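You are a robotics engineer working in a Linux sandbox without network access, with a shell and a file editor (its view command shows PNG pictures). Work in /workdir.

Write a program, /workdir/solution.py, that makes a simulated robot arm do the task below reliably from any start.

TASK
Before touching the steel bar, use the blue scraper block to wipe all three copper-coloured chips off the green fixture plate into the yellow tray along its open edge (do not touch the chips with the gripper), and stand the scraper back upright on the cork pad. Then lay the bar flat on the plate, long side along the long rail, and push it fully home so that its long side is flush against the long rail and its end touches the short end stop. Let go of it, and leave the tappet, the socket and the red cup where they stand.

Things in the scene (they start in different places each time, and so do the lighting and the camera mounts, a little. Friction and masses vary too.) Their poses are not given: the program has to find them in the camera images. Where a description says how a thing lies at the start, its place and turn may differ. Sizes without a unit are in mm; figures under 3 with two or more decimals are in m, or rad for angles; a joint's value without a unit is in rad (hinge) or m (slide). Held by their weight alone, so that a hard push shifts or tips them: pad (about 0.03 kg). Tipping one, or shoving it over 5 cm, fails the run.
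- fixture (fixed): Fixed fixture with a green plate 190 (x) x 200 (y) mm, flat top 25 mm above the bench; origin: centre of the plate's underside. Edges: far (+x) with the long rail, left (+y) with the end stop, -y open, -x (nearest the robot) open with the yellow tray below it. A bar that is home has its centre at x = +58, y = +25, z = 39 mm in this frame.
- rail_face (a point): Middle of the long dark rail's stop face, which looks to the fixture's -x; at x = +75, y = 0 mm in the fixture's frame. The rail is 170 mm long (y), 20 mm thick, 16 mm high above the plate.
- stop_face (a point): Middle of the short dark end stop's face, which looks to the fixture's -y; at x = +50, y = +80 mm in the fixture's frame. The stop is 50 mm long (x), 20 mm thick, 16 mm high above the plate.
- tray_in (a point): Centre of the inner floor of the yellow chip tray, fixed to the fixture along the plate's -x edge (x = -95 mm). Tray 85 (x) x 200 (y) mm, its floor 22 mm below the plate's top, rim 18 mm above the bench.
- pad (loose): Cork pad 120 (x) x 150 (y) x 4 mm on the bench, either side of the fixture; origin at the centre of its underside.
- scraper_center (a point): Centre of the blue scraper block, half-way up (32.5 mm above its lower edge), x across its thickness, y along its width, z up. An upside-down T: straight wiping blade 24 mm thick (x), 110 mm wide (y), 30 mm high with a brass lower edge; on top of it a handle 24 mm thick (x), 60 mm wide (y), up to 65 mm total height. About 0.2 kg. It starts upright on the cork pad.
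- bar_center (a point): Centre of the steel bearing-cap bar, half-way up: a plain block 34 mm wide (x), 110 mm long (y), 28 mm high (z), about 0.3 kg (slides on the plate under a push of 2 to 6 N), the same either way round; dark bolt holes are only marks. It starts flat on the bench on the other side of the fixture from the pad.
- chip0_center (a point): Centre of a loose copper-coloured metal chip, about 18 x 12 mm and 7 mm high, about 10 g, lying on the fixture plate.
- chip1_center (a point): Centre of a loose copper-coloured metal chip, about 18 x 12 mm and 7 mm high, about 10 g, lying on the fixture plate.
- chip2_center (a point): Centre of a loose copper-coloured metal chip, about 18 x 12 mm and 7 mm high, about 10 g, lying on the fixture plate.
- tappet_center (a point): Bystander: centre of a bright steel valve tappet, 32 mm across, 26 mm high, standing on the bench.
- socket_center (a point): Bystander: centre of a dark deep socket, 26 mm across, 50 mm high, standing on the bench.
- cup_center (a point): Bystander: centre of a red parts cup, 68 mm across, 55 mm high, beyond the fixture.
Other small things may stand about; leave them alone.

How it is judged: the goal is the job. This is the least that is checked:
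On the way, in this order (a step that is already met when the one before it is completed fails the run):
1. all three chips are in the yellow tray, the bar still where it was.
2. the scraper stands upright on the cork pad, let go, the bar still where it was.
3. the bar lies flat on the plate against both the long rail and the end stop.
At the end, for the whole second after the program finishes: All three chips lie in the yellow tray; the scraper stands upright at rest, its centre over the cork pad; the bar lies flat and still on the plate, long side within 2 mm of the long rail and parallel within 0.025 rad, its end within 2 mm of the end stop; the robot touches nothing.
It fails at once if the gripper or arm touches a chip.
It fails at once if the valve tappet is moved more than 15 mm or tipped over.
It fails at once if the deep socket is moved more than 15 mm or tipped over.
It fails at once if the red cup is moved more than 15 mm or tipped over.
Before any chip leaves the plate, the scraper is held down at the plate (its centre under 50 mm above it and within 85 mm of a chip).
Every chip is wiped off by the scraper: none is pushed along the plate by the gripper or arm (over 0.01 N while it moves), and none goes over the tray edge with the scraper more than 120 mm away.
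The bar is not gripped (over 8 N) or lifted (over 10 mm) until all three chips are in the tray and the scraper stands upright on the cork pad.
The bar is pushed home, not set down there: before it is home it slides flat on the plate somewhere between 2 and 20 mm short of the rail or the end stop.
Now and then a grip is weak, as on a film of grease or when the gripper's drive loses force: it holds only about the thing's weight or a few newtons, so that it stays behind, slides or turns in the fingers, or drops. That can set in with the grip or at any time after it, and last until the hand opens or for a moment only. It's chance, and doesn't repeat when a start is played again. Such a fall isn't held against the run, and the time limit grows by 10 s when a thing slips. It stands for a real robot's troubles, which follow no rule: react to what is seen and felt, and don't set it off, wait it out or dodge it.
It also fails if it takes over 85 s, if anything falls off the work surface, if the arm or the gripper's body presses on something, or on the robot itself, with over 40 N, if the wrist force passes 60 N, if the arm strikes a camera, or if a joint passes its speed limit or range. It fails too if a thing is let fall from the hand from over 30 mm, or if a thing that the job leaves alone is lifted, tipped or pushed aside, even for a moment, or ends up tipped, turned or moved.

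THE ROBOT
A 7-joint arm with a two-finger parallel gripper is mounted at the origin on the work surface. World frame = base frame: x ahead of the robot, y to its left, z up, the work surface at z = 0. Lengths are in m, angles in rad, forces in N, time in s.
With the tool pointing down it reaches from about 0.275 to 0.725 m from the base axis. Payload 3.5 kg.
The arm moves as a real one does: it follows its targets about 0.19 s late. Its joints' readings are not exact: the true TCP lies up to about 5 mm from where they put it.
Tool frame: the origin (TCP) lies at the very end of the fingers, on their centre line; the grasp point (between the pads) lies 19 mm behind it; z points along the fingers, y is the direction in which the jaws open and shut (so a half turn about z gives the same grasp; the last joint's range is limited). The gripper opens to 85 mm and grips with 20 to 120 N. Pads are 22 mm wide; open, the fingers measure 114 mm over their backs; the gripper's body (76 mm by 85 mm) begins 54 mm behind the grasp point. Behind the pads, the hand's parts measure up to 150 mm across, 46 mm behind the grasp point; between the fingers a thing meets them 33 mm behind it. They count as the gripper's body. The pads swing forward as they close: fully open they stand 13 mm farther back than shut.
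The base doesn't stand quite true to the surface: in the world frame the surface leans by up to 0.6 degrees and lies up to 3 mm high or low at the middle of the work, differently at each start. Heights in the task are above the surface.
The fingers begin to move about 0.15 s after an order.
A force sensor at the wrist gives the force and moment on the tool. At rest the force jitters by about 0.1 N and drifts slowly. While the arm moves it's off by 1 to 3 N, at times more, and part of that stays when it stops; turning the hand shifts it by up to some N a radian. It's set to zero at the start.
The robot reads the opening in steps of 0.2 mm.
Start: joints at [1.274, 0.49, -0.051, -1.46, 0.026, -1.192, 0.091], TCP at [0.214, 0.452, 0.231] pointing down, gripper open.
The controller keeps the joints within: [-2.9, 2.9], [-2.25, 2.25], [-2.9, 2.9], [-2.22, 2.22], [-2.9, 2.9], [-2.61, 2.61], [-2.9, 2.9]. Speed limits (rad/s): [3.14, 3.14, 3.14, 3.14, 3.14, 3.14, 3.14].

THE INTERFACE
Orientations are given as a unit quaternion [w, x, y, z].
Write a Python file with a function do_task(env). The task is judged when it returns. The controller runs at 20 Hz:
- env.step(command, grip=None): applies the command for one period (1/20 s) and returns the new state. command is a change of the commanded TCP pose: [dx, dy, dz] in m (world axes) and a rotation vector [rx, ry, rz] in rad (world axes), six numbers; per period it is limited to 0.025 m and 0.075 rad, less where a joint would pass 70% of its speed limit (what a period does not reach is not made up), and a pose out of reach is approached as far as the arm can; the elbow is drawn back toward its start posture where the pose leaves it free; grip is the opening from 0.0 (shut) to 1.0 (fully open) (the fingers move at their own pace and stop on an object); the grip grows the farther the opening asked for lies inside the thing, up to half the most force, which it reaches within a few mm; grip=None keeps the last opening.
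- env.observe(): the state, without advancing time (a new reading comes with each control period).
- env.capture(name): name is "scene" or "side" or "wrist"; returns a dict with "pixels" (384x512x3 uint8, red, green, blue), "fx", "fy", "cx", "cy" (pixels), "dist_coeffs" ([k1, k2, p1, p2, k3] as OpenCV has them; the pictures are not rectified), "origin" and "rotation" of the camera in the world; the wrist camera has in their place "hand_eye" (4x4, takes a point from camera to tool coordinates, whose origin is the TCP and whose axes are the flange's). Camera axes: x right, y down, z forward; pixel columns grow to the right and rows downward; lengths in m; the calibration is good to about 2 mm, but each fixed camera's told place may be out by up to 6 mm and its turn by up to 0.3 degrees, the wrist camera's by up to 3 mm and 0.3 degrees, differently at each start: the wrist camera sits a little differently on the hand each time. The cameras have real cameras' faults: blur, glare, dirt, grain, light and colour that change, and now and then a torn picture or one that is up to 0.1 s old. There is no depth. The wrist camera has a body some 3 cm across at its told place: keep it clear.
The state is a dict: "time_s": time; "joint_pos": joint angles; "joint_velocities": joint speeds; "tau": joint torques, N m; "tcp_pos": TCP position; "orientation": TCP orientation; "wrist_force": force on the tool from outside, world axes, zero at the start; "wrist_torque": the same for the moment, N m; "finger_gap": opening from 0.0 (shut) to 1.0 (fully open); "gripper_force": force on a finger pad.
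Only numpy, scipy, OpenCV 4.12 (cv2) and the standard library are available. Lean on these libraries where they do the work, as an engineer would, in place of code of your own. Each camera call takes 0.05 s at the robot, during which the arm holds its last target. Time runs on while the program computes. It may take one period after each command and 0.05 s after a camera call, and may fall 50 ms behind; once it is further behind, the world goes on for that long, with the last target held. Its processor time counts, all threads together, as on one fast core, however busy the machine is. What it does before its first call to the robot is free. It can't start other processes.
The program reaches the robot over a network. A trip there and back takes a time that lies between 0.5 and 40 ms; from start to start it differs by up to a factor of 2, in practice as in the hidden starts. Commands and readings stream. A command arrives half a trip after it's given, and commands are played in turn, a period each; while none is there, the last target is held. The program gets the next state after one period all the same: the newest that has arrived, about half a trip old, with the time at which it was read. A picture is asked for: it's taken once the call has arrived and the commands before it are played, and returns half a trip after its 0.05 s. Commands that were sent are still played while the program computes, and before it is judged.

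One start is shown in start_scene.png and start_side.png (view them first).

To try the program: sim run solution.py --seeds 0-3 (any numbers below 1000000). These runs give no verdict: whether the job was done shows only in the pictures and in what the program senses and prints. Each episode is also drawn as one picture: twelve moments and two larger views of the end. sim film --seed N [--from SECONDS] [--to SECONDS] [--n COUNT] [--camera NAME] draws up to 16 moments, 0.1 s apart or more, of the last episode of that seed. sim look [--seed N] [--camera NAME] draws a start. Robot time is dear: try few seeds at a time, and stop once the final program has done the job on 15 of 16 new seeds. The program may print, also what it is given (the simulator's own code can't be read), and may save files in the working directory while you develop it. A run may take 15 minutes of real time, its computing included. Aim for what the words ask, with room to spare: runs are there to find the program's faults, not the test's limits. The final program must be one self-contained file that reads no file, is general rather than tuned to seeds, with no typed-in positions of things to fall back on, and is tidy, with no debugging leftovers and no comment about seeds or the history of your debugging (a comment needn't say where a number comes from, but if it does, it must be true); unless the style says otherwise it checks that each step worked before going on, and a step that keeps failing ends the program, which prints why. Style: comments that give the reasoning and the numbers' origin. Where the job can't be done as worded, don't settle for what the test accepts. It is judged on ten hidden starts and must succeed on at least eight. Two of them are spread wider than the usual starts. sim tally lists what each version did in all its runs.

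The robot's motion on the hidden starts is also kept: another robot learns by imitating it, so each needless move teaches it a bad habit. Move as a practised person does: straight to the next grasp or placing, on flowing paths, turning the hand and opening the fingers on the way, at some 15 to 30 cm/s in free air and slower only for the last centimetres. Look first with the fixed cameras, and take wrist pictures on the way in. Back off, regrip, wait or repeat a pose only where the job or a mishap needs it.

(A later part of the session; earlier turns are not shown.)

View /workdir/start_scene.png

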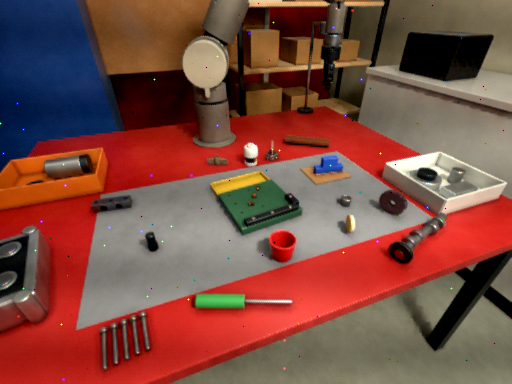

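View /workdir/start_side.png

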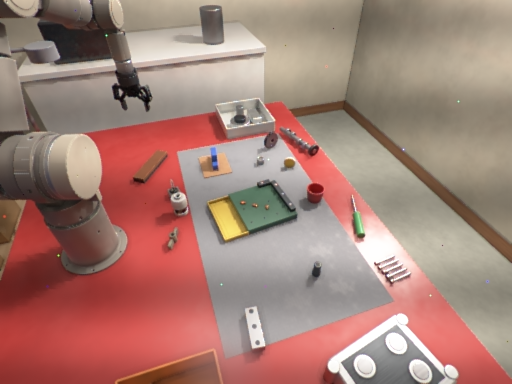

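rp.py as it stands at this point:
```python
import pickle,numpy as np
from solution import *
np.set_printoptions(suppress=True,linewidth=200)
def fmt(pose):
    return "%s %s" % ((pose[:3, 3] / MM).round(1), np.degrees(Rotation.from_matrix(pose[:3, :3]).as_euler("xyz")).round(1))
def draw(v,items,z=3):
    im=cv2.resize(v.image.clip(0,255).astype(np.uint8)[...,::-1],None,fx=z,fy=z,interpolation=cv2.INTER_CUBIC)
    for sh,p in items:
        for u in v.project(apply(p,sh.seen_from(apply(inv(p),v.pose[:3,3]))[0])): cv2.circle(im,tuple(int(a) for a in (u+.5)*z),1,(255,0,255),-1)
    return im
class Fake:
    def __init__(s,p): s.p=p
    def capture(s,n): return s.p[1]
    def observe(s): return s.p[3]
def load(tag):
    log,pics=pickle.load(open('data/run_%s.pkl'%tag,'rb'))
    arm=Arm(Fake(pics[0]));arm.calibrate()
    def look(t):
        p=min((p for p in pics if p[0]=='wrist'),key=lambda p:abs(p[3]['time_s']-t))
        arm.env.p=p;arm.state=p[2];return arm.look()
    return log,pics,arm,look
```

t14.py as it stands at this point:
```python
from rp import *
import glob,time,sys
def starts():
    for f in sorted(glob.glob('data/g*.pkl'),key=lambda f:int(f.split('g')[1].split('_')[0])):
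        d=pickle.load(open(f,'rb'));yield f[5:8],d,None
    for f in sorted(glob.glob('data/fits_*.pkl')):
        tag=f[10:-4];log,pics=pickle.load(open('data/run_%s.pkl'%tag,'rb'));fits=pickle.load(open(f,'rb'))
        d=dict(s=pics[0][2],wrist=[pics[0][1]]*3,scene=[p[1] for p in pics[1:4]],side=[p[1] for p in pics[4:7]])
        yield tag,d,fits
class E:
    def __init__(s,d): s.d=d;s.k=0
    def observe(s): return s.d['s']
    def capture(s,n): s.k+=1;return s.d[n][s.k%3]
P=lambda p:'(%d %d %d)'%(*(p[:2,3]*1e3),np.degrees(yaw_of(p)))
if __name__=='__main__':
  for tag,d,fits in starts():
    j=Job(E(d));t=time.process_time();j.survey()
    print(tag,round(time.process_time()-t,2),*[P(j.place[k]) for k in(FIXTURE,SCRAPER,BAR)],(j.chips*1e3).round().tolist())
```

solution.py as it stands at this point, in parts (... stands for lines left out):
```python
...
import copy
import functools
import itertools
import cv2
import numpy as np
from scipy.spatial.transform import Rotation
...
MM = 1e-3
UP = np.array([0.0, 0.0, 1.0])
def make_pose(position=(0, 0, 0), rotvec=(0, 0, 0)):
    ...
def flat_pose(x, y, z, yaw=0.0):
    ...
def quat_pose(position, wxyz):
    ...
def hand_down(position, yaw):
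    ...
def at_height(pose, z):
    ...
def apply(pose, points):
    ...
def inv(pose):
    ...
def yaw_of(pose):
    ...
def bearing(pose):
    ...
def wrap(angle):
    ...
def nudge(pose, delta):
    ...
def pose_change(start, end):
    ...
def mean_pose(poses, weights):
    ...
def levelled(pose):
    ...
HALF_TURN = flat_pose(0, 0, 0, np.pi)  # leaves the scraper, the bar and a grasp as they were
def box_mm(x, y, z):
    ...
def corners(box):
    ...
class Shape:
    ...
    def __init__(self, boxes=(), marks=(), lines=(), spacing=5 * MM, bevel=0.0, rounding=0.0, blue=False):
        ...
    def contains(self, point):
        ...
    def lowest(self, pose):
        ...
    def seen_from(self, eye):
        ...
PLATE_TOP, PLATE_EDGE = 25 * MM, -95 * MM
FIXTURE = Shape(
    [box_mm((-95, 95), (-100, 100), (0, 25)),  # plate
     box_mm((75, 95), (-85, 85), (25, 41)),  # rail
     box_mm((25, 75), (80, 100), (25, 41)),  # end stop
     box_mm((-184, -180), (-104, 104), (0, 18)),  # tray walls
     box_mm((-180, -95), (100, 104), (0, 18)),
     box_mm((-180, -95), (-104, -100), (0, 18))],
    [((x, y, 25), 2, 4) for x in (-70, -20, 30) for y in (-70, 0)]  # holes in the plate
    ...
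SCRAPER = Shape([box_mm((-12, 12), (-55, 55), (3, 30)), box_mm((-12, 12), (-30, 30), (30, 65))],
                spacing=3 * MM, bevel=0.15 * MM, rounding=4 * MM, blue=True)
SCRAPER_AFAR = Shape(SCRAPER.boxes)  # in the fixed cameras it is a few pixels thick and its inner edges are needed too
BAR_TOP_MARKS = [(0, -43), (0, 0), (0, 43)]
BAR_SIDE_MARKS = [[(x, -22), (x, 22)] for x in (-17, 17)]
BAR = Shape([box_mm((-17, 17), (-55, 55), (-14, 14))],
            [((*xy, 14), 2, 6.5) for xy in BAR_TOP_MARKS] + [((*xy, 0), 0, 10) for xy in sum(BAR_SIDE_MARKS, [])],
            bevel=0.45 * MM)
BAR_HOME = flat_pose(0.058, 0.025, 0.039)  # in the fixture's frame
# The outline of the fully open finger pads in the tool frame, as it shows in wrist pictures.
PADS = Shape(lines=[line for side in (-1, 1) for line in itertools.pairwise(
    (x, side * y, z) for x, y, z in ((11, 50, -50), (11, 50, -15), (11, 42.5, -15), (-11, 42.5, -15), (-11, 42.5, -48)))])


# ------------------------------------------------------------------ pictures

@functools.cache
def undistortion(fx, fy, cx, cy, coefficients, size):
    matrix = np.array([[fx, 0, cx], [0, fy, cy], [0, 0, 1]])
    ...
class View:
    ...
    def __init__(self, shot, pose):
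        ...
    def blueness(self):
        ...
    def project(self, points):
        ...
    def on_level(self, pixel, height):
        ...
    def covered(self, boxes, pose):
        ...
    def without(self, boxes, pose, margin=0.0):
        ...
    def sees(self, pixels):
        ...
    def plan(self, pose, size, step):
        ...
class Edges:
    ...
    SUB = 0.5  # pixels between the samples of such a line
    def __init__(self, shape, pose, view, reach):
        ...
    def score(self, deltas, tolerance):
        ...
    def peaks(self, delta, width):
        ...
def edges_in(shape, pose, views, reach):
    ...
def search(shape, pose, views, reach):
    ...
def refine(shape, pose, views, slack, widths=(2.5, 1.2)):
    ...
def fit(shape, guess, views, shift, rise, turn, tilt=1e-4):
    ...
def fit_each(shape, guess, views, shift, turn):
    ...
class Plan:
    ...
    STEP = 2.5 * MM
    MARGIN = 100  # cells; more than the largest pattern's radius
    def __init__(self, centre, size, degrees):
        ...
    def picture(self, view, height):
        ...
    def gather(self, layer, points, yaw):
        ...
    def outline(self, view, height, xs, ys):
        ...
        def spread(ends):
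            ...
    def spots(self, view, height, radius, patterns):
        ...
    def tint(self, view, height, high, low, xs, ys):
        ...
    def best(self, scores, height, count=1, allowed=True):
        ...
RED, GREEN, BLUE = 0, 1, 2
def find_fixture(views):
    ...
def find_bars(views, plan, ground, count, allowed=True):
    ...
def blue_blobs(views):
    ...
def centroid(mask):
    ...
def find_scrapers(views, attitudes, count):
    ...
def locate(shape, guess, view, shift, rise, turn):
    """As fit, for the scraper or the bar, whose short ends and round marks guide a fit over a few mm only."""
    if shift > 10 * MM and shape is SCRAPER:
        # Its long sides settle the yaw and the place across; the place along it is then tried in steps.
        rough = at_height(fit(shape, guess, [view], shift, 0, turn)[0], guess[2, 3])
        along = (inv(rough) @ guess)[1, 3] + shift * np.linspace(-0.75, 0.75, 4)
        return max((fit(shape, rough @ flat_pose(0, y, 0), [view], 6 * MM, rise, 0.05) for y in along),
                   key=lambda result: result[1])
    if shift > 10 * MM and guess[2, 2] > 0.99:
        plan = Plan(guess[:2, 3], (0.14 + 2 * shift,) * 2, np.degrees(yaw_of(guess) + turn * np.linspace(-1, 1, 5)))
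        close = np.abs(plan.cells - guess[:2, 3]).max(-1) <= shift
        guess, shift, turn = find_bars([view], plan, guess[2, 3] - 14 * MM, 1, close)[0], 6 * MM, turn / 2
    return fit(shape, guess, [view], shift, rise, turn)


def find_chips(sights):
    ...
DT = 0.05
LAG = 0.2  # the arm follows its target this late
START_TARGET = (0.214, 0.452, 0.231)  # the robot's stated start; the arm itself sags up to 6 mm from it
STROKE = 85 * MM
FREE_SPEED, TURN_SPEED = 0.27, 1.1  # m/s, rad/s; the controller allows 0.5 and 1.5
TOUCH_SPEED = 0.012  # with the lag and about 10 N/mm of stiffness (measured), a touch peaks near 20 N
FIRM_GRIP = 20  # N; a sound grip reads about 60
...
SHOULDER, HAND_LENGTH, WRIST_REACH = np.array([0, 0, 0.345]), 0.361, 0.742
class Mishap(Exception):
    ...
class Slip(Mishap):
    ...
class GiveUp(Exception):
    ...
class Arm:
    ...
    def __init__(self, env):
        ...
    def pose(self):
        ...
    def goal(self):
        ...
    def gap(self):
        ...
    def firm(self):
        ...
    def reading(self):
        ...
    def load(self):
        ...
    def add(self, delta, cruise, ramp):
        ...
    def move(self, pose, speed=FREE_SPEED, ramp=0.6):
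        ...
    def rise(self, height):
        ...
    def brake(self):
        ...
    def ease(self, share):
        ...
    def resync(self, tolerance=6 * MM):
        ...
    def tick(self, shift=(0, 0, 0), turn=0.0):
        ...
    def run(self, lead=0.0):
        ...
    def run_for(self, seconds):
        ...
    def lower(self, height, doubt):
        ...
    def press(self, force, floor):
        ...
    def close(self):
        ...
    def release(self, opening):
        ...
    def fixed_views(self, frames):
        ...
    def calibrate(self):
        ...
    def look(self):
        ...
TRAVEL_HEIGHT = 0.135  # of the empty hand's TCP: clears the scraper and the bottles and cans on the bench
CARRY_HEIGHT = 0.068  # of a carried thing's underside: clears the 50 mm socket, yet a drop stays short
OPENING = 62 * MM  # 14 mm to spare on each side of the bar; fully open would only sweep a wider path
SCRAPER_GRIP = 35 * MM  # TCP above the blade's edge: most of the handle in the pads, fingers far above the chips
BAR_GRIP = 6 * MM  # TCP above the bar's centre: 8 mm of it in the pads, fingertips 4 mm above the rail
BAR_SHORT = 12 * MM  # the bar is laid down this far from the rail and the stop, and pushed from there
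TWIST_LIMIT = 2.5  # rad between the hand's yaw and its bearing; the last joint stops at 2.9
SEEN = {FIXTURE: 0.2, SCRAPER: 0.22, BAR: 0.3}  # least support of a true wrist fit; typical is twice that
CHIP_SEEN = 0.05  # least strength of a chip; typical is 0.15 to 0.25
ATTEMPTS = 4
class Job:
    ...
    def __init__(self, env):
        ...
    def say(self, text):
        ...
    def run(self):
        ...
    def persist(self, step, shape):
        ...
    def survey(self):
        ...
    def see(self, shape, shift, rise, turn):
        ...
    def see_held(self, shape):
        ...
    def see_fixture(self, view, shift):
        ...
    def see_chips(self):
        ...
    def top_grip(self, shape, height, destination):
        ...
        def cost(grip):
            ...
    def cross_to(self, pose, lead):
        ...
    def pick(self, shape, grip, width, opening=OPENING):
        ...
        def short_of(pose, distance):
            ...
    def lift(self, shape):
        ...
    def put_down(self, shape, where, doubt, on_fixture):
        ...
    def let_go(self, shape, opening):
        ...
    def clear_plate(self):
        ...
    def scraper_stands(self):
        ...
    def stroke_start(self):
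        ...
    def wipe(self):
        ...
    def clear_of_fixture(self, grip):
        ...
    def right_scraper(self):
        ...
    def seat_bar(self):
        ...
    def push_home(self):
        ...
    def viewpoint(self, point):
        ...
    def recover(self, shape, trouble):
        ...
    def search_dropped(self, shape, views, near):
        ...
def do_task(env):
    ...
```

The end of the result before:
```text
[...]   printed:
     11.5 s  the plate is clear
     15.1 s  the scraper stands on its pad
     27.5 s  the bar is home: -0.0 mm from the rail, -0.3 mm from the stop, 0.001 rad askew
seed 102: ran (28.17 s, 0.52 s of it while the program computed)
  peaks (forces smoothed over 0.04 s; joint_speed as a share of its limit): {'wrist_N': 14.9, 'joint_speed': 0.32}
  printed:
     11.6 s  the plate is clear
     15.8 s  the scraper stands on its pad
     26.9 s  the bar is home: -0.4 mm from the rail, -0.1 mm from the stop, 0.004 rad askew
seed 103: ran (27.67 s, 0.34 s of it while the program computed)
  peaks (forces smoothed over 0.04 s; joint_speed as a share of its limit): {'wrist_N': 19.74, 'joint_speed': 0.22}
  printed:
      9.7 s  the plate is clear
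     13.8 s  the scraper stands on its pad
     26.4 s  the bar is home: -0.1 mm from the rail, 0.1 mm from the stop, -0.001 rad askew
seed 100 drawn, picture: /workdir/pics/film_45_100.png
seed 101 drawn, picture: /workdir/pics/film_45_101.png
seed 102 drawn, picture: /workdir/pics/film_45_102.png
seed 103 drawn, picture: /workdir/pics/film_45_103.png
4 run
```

```bash
cd /workdir && cat > ends.py <<'E'
import sys,glob,cv2,numpy as np
ims=[cv2.imread(sorted(glob.glob('pics/film_*_%s.png'%s))[-1])[675:] for s in sys.argv[1:]]
cv2.imwrite('pics/a.png',np.vstack(ims))
E
python ends.py 100 101 102 103
```

View /workdir/pics/a.png

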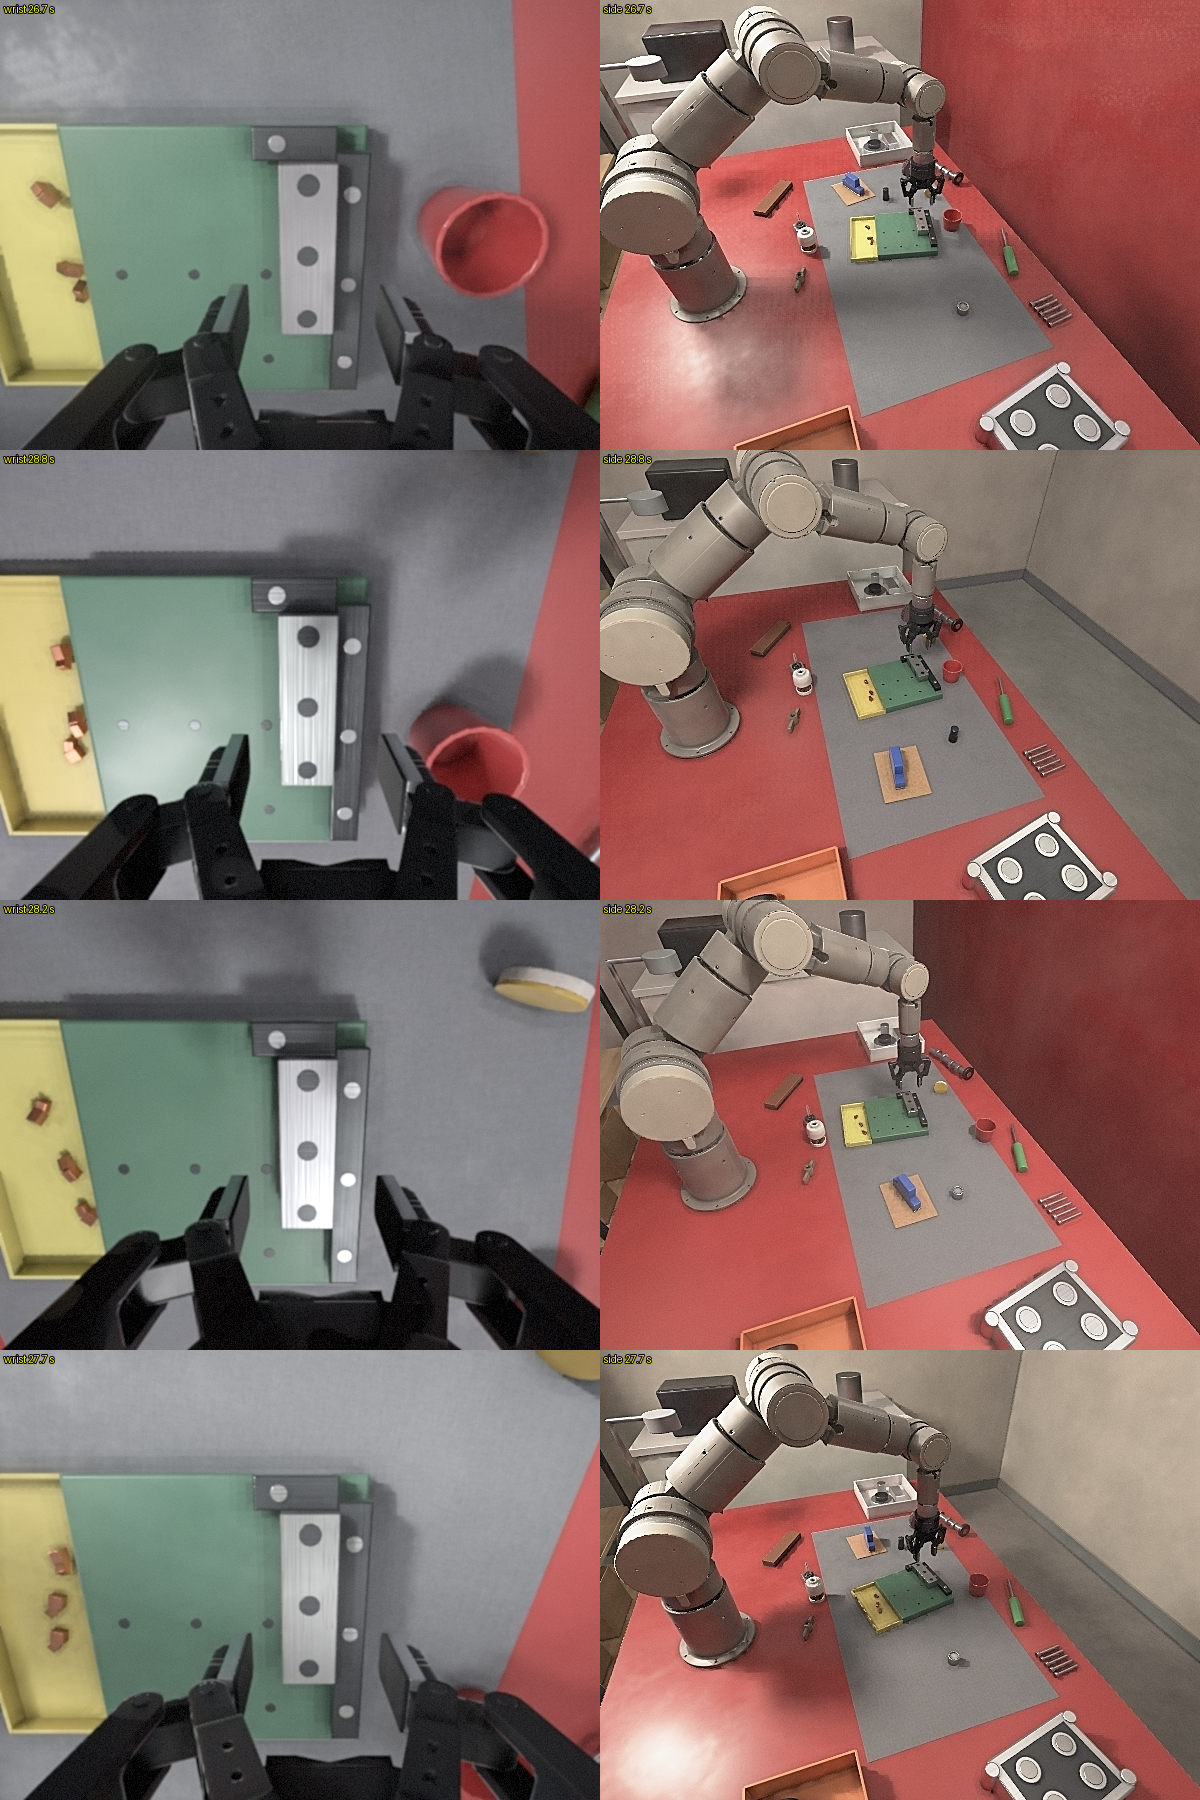

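```bash
cd /workdir && sim run solution.py --seeds 104-107 2>&1 | grep -v drawn; python ends.py 104 105 106 107
```

View /workdir/pics/a.png

```text
seed 104: ran (26.42 s, 0.39 s of it while the program computed)
  peaks (forces smoothed over 0.04 s; joint_speed as a share of its limit): {'wrist_N': 24.2, 'joint_speed': 0.27}
  printed:
      9.8 s  the plate is clear
     13.7 s  the scraper stands on its pad
     25.1 s  the bar is home: -0.8 mm from the rail, -0.6 mm from the stop, -0.004 rad askew
seed 105: ran (33.77 s, 1.03 s of it while the program computed)
  peaks (forces smoothed over 0.04 s; joint_speed as a share of its limit): {'wrist_N': 21.62, 'joint_speed': 0.31}
  printed:
     11.8 s  the plate is clear
     16.0 s  the scraper stands on its pad
     19.5 s  seat_bar: it is not where it was expected
     32.5 s  the bar is home: 0.8 mm from the rail, -0.2 mm from the stop, 0.001 rad askew
seed 106: ran (26.25 s, 0.68 s of it while the program computed)
  peaks (forces smoothed over 0.04 s; joint_speed as a share of its limit): {'wrist_N': 20.57, 'joint_speed': 0.26}
  printed:
      9.9 s  the plate is clear
     13.8 s  the scraper stands on its pad
     24.9 s  the bar is home: -0.2 mm from the rail, 0.1 mm from the stop, 0.000 rad askew
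seed 107: ran (29.32 s, 0.78 s of it while the program computed)
  peaks (forces smoothed over 0.04 s; joint_speed as a share of its limit): {'wrist_N': 17.13, 'joint_speed': 0.32}
  printed:
     12.4 s  the plate is clear
     16.2 s  the scraper stands on its pad
     28.0 s  the bar is home: -0.5 mm from the rail, -0.1 mm from the stop, -0.000 rad askew
4 run
```

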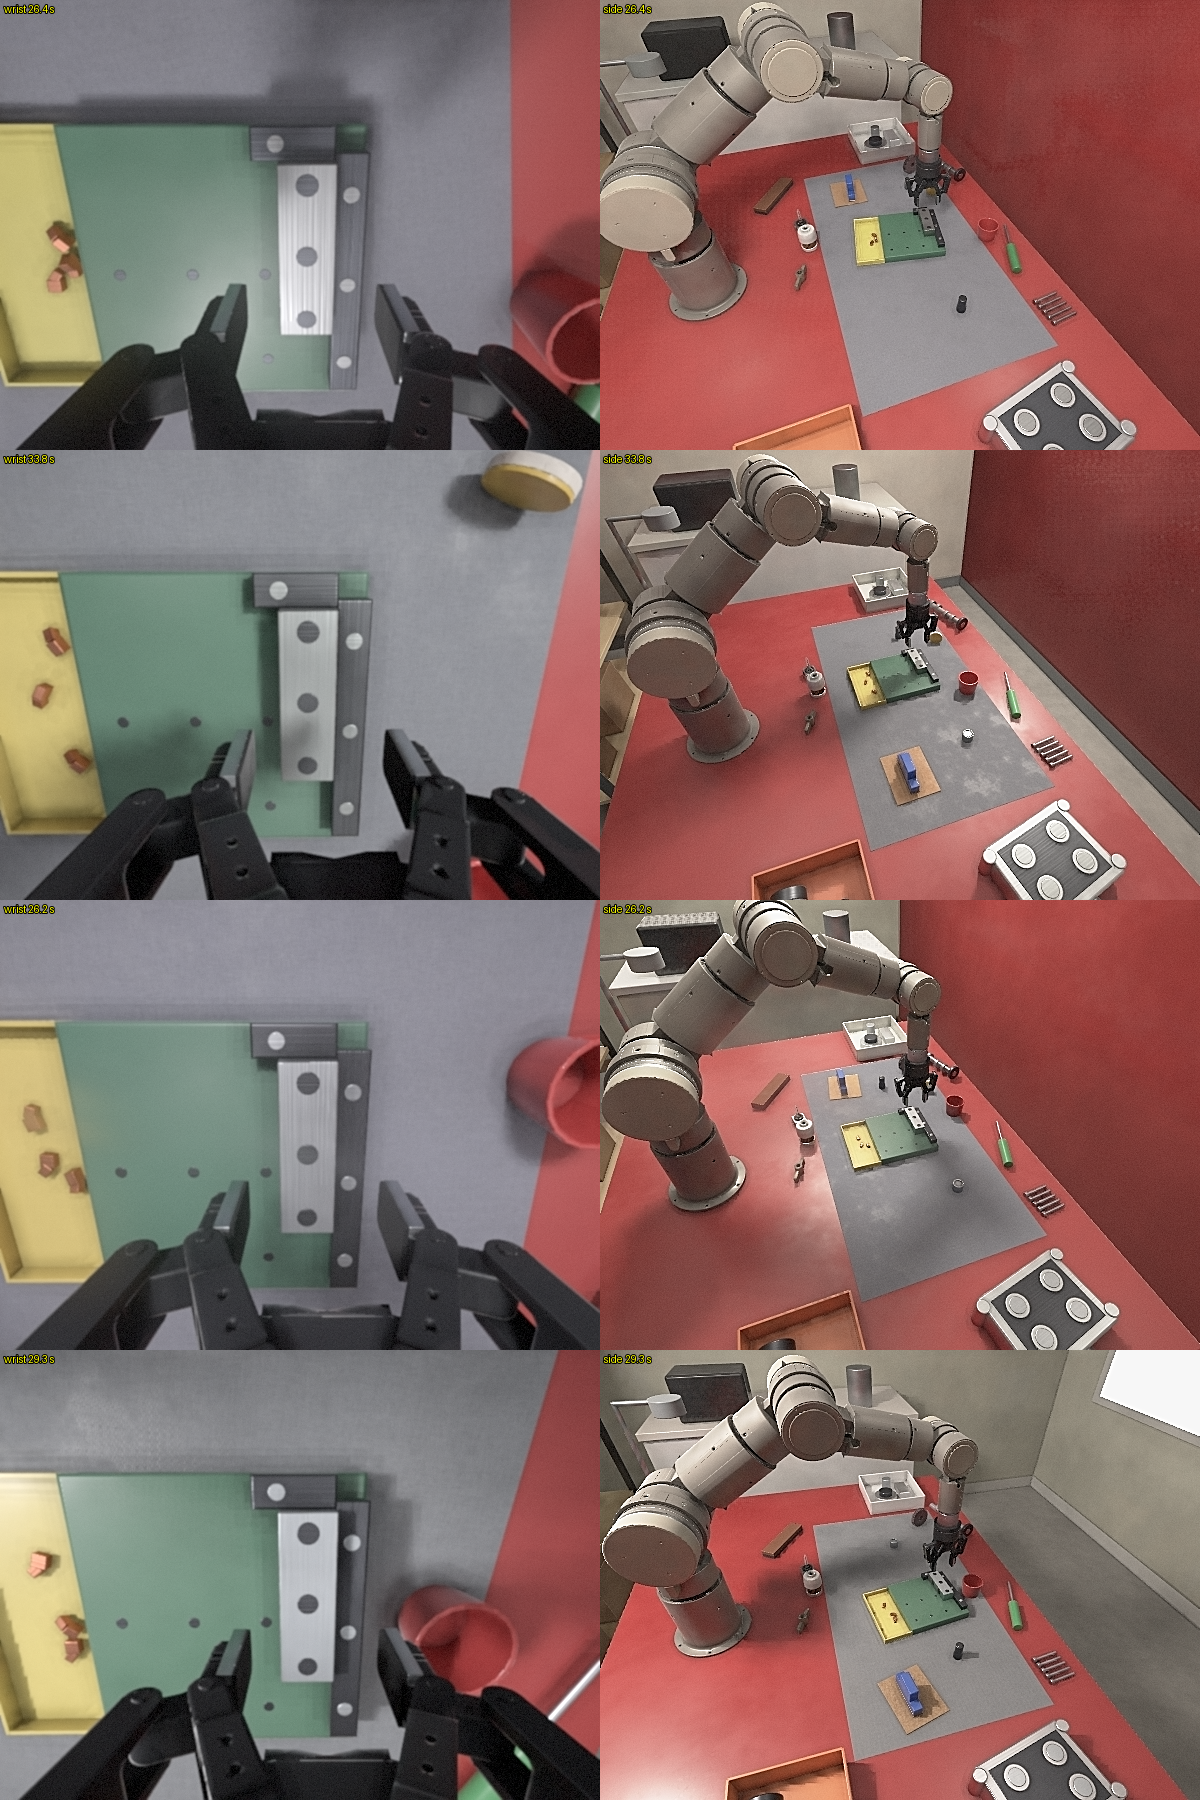

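```bash
cd /workdir && sim film --seed 105 --from 17 --to 25 --n 12 --camera wrist | tail -1; sim look --seed 105 --camera scene | tail -1; cat grab.py
```

```text
picture: /workdir/pics/part_4_105.png
picture: /workdir/pics/look_3.png
import numpy as np, pickle, os, time
def do_task(env):
    s=env.observe()
    d={'s':s}
    for n in ['scene','side','wrist']:
        d[n]=[env.capture(n) for _ in range(3)]
    k=len([f for f in os.listdir('/workdir/data') if f.startswith('g')])
    pickle.dump(d,open('/workdir/data/g%d_%d.pkl'%(k,os.getpid()),'wb'))
```

View /workdir/pics/part_4_105.png

View /workdir/pics/look_3.png

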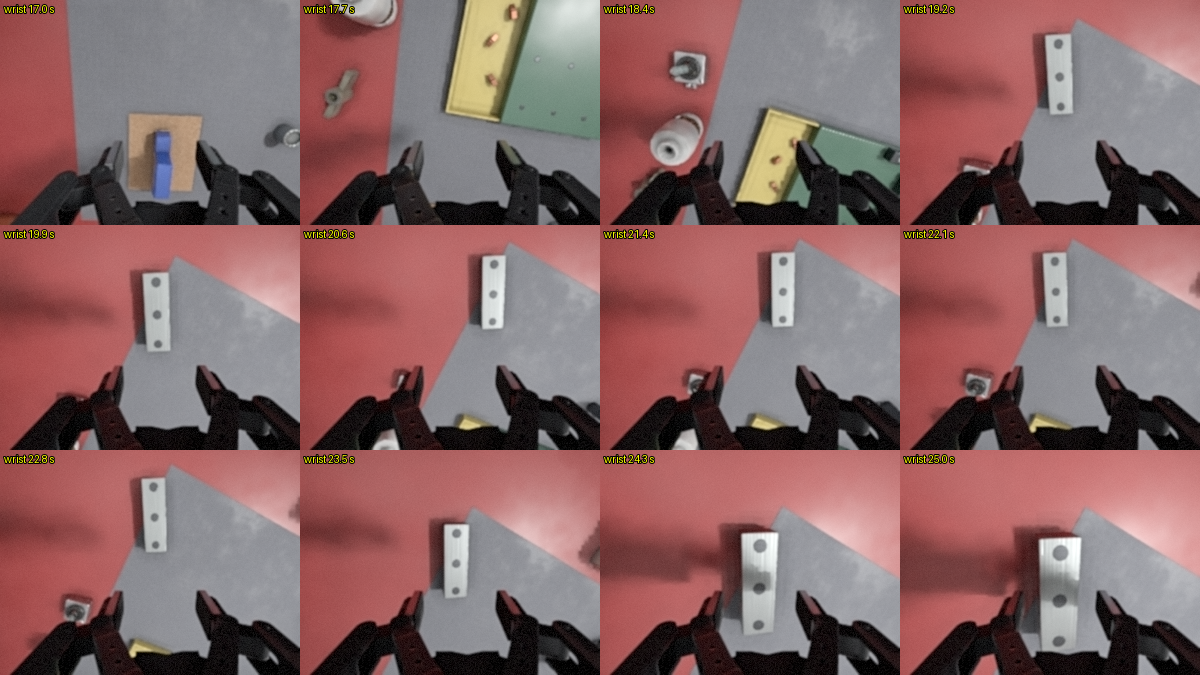

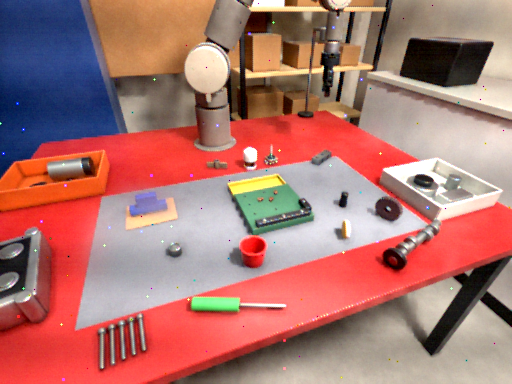

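```bash
cd /workdir && cp solution.py v2.py && python - <<'E'
s=open('solution.py').read()
def rep(a,b):
    global s
    assert s.count(a)==1,a
    s=s.replace(a,b)
rep('''        plan = Plan(guess[:2, 3], (0.14 + 2 * shift,) * 2, np.degrees(yaw_of(guess) + turn * np.linspace(-1, 1, 5)))
        close = np.abs(plan.cells - guess[:2, 3]).max(-1) <= shift
''','''        # Seen end-on from afar, the bar can be mistaken along its length by the 43 mm between its marks.
        reach = shift + np.array([0, 43 * MM])
        plan = Plan(guess[:2, 3], (0.13 + 2 * reach[1],) * 2, np.degrees(yaw_of(guess) + turn * np.linspace(-1, 1, 5)))
        close = np.all(np.abs((plan.cells - guess[:2, 3]) @ guess[:2, :2]) <= reach, axis=-1)
''')
rep('''PADS = Shape(lines=[line for side in (-1, 1) for line in itertools.pairwise(
    (x, side * y, z) for x, y, z in ((11, 50, -50), (11, 50, -15), (11, 42.5, -15), (-11, 42.5, -15), (-11, 42.5, -48)))])
''','''PAD_OUTLINE = np.array([(11, 50, -50), (11, 50, -15), (11, 42.5, -15), (-11, 42.5, -15), (-11, 42.5, -48)])
PADS = Shape(lines=[line for side in (-1, 1) for line in itertools.pairwise(PAD_OUTLINE * (1, side, 1))])
''')
open('solution.py','w').write(s)
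E
cat > t16.py <<'E'
from rp import *
import glob,time,v2
assert np.allclose(v2.PADS.points,PADS.points)
rng=np.random.default_rng(0);T=[];bad=0;n=0
for f in sorted(glob.glob('data/fits_*.pkl')):
    tag=f[10:-4];fits=pickle.load(open(f,'rb'));log,pics,arm,look=load(tag)
    b=[x for x in fits if x[1]=='B' and x[0]>5]
    if not b: continue
    t,_,p,u=b[0];v,tool=look(t);out=[]
    for dy in(0,0,0,-45,45,-55,55,25):
        g=p@flat_pose(rng.uniform(-12,12)*MM,(dy+rng.uniform(-5,5))*MM,rng.uniform(-3,3)*MM,rng.uniform(-.15,.15))
        t0=time.process_time();q,w=locate(BAR,g,v,20*MM,8*MM,.25);T.append(time.process_time()-t0)
        e=np.linalg.norm((q-p)[:2,3])/MM;out.append('%.0f/%.2f'%(e,w));bad+=e>4;n+=1
    print(tag,round(u,2),*out)
print(bad,n,np.mean(T))
E
python t16.py
```

```text
14895 0.65 0/0.65 0/0.65 0/0.65 0/0.65 0/0.65 0/0.65 0/0.65 0/0.65
14896 0.62 0/0.62 0/0.62 0/0.62 0/0.62 0/0.62 0/0.62 0/0.62 0/0.62
14898 0.62 0/0.62 0/0.62 0/0.62 0/0.61 0/0.62 0/0.62 0/0.61 0/0.62
14899 0.67 0/0.67 0/0.67 0/0.67 0/0.67 0/0.67 0/0.67 0/0.67 0/0.67
20345 0.46 0/0.46 0/0.46 0/0.46 0/0.46 0/0.46 0/0.46 0/0.46 0/0.46
22386 0.19 12/0.43 12/0.43 12/0.43 12/0.42 12/0.00 12/0.42 12/0.43 12/0.43
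22388 0.68 0/0.68 0/0.68 0/0.68 0/0.68 0/0.68 0/0.68 0/0.68 0/0.68
22392 0.68 0/0.68 0/0.68 0/0.68 0/0.68 0/0.68 0/0.68 0/0.68 0/0.68
22395 0.68 0/0.69 0/0.68 0/0.68 0/0.68 0/0.68 0/0.69 0/0.69 0/0.68
28145 0.62 0/0.62 0/0.62 0/0.62 0/0.62 0/0.62 0/0.61 0/0.62 0/0.62
29864 0.69 0/0.69 0/0.69 0/0.69 0/0.69 0/0.68 0/0.69 0/0.69 0/0.69
29865 0.65 0/0.65 0/0.65 0/0.65 0/0.65 0/0.65 0/0.65 0/0.65 0/0.65
29866 0.69 0/0.69 0/0.69 0/0.69 0/0.69 0/0.69 0/0.69 0/0.69 0/0.69
29868 0.69 0/0.70 0/0.70 0/0.69 0/0.69 0/0.70 0/0.69 0/0.70 0/0.70
6728 0.64 0/0.64 0/0.63 0/0.64 0/0.64 0/0.64 0/0.64 0/0.64 0/0.64
6729 0.55 0/0.55 0/0.55 0/0.55 0/0.55 0/0.55 0/0.55 0/0.55 0/0.55
6731 0.61 0/0.62 0/0.62 0/0.62 0/0.61 0/0.61 0/0.61 0/0.61 0/0.61
8 136 0.03936991396323532
```

```bash
cd /workdir && awk 'length>120' solution.py; sim run solution.py --seeds 108-111 2>&1 | grep -v drawn; python ends.py 108 109 110 111
```

View /workdir/pics/a.png

```text
seed 108: ran (43.79 s, 0.58 s of it while the program computed)
  peaks (forces smoothed over 0.04 s; joint_speed as a share of its limit): {'wrist_N': 23.08, 'joint_speed': 0.33}
  printed:
     27.1 s  the plate is clear
     31.4 s  the scraper stands on its pad
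     42.5 s  the bar is home: 0.2 mm from the rail, 0.4 mm from the stop, 0.003 rad askew
seed 109: ran (25.73 s, 0.57 s of it while the program computed)
  peaks (forces smoothed over 0.04 s; joint_speed as a share of its limit): {'wrist_N': 23.52, 'joint_speed': 0.34}
  printed:
      9.5 s  the plate is clear
     13.3 s  the scraper stands on its pad
     24.4 s  the bar is home: -0.1 mm from the rail, -0.6 mm from the stop, -0.000 rad askew
seed 110: ran (26.71 s, 0.59 s of it while the program computed)
  peaks (forces smoothed over 0.04 s; joint_speed as a share of its limit): {'wrist_N': 15.35, 'joint_speed': 0.3}
  printed:
     10.2 s  the plate is clear
     13.9 s  the scraper stands on its pad
     25.4 s  the bar is home: -0.1 mm from the rail, 0.2 mm from the stop, 0.004 rad askew
seed 111: ran (26.72 s, 0.69 s of it while the program computed)
  peaks (forces smoothed over 0.04 s; joint_speed as a share of its limit): {'wrist_N': 23.67, 'joint_speed': 0.31}
  printed:
     10.4 s  the plate is clear
     14.3 s  the scraper stands on its pad
     25.4 s  the bar is home: -0.4 mm from the rail, -0.2 mm from the stop, -0.002 rad askew
4 run
```

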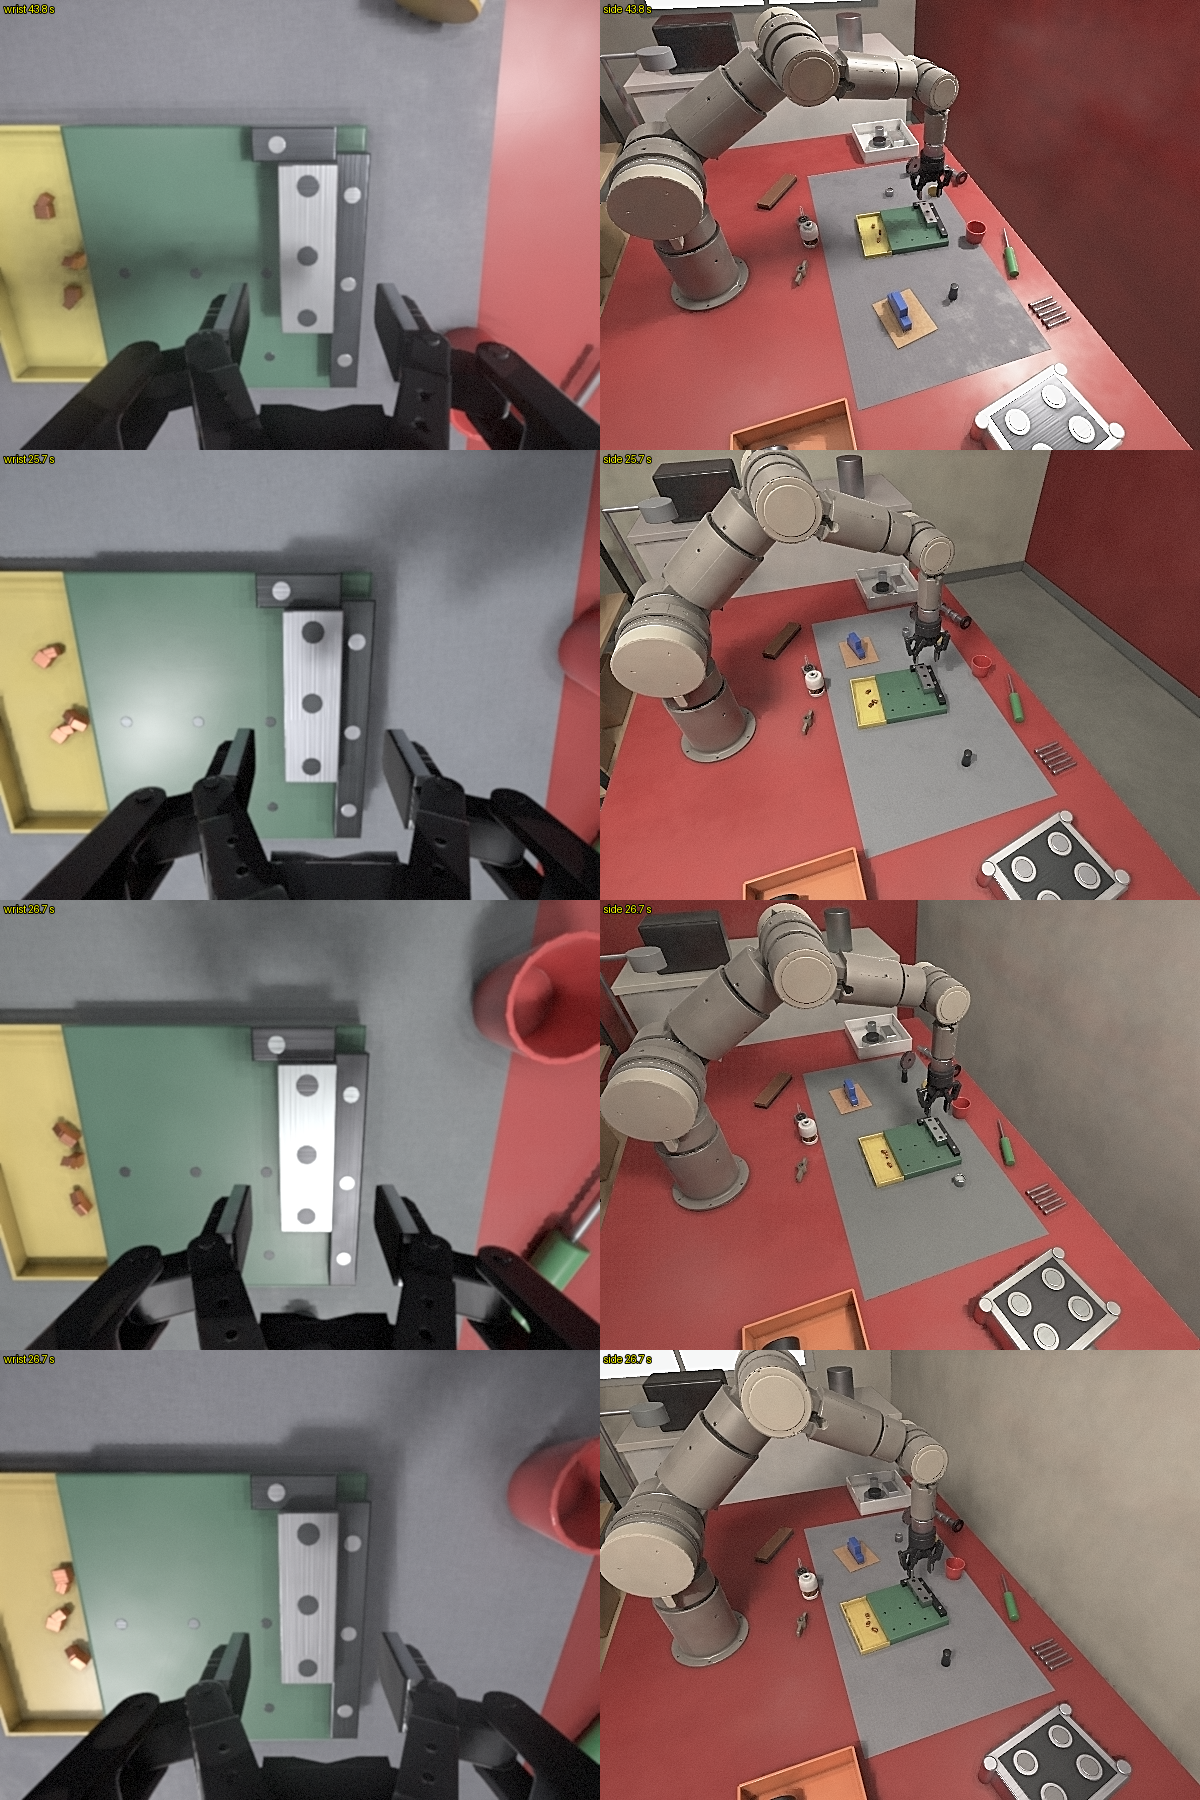

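```bash
cd /workdir && sim film --seed 108 --from 8 --to 28 --n 16 --camera wrist | tail -1
```

View /workdir/pics/part_5_108.png

```text
picture: /workdir/pics/part_5_108.png
```

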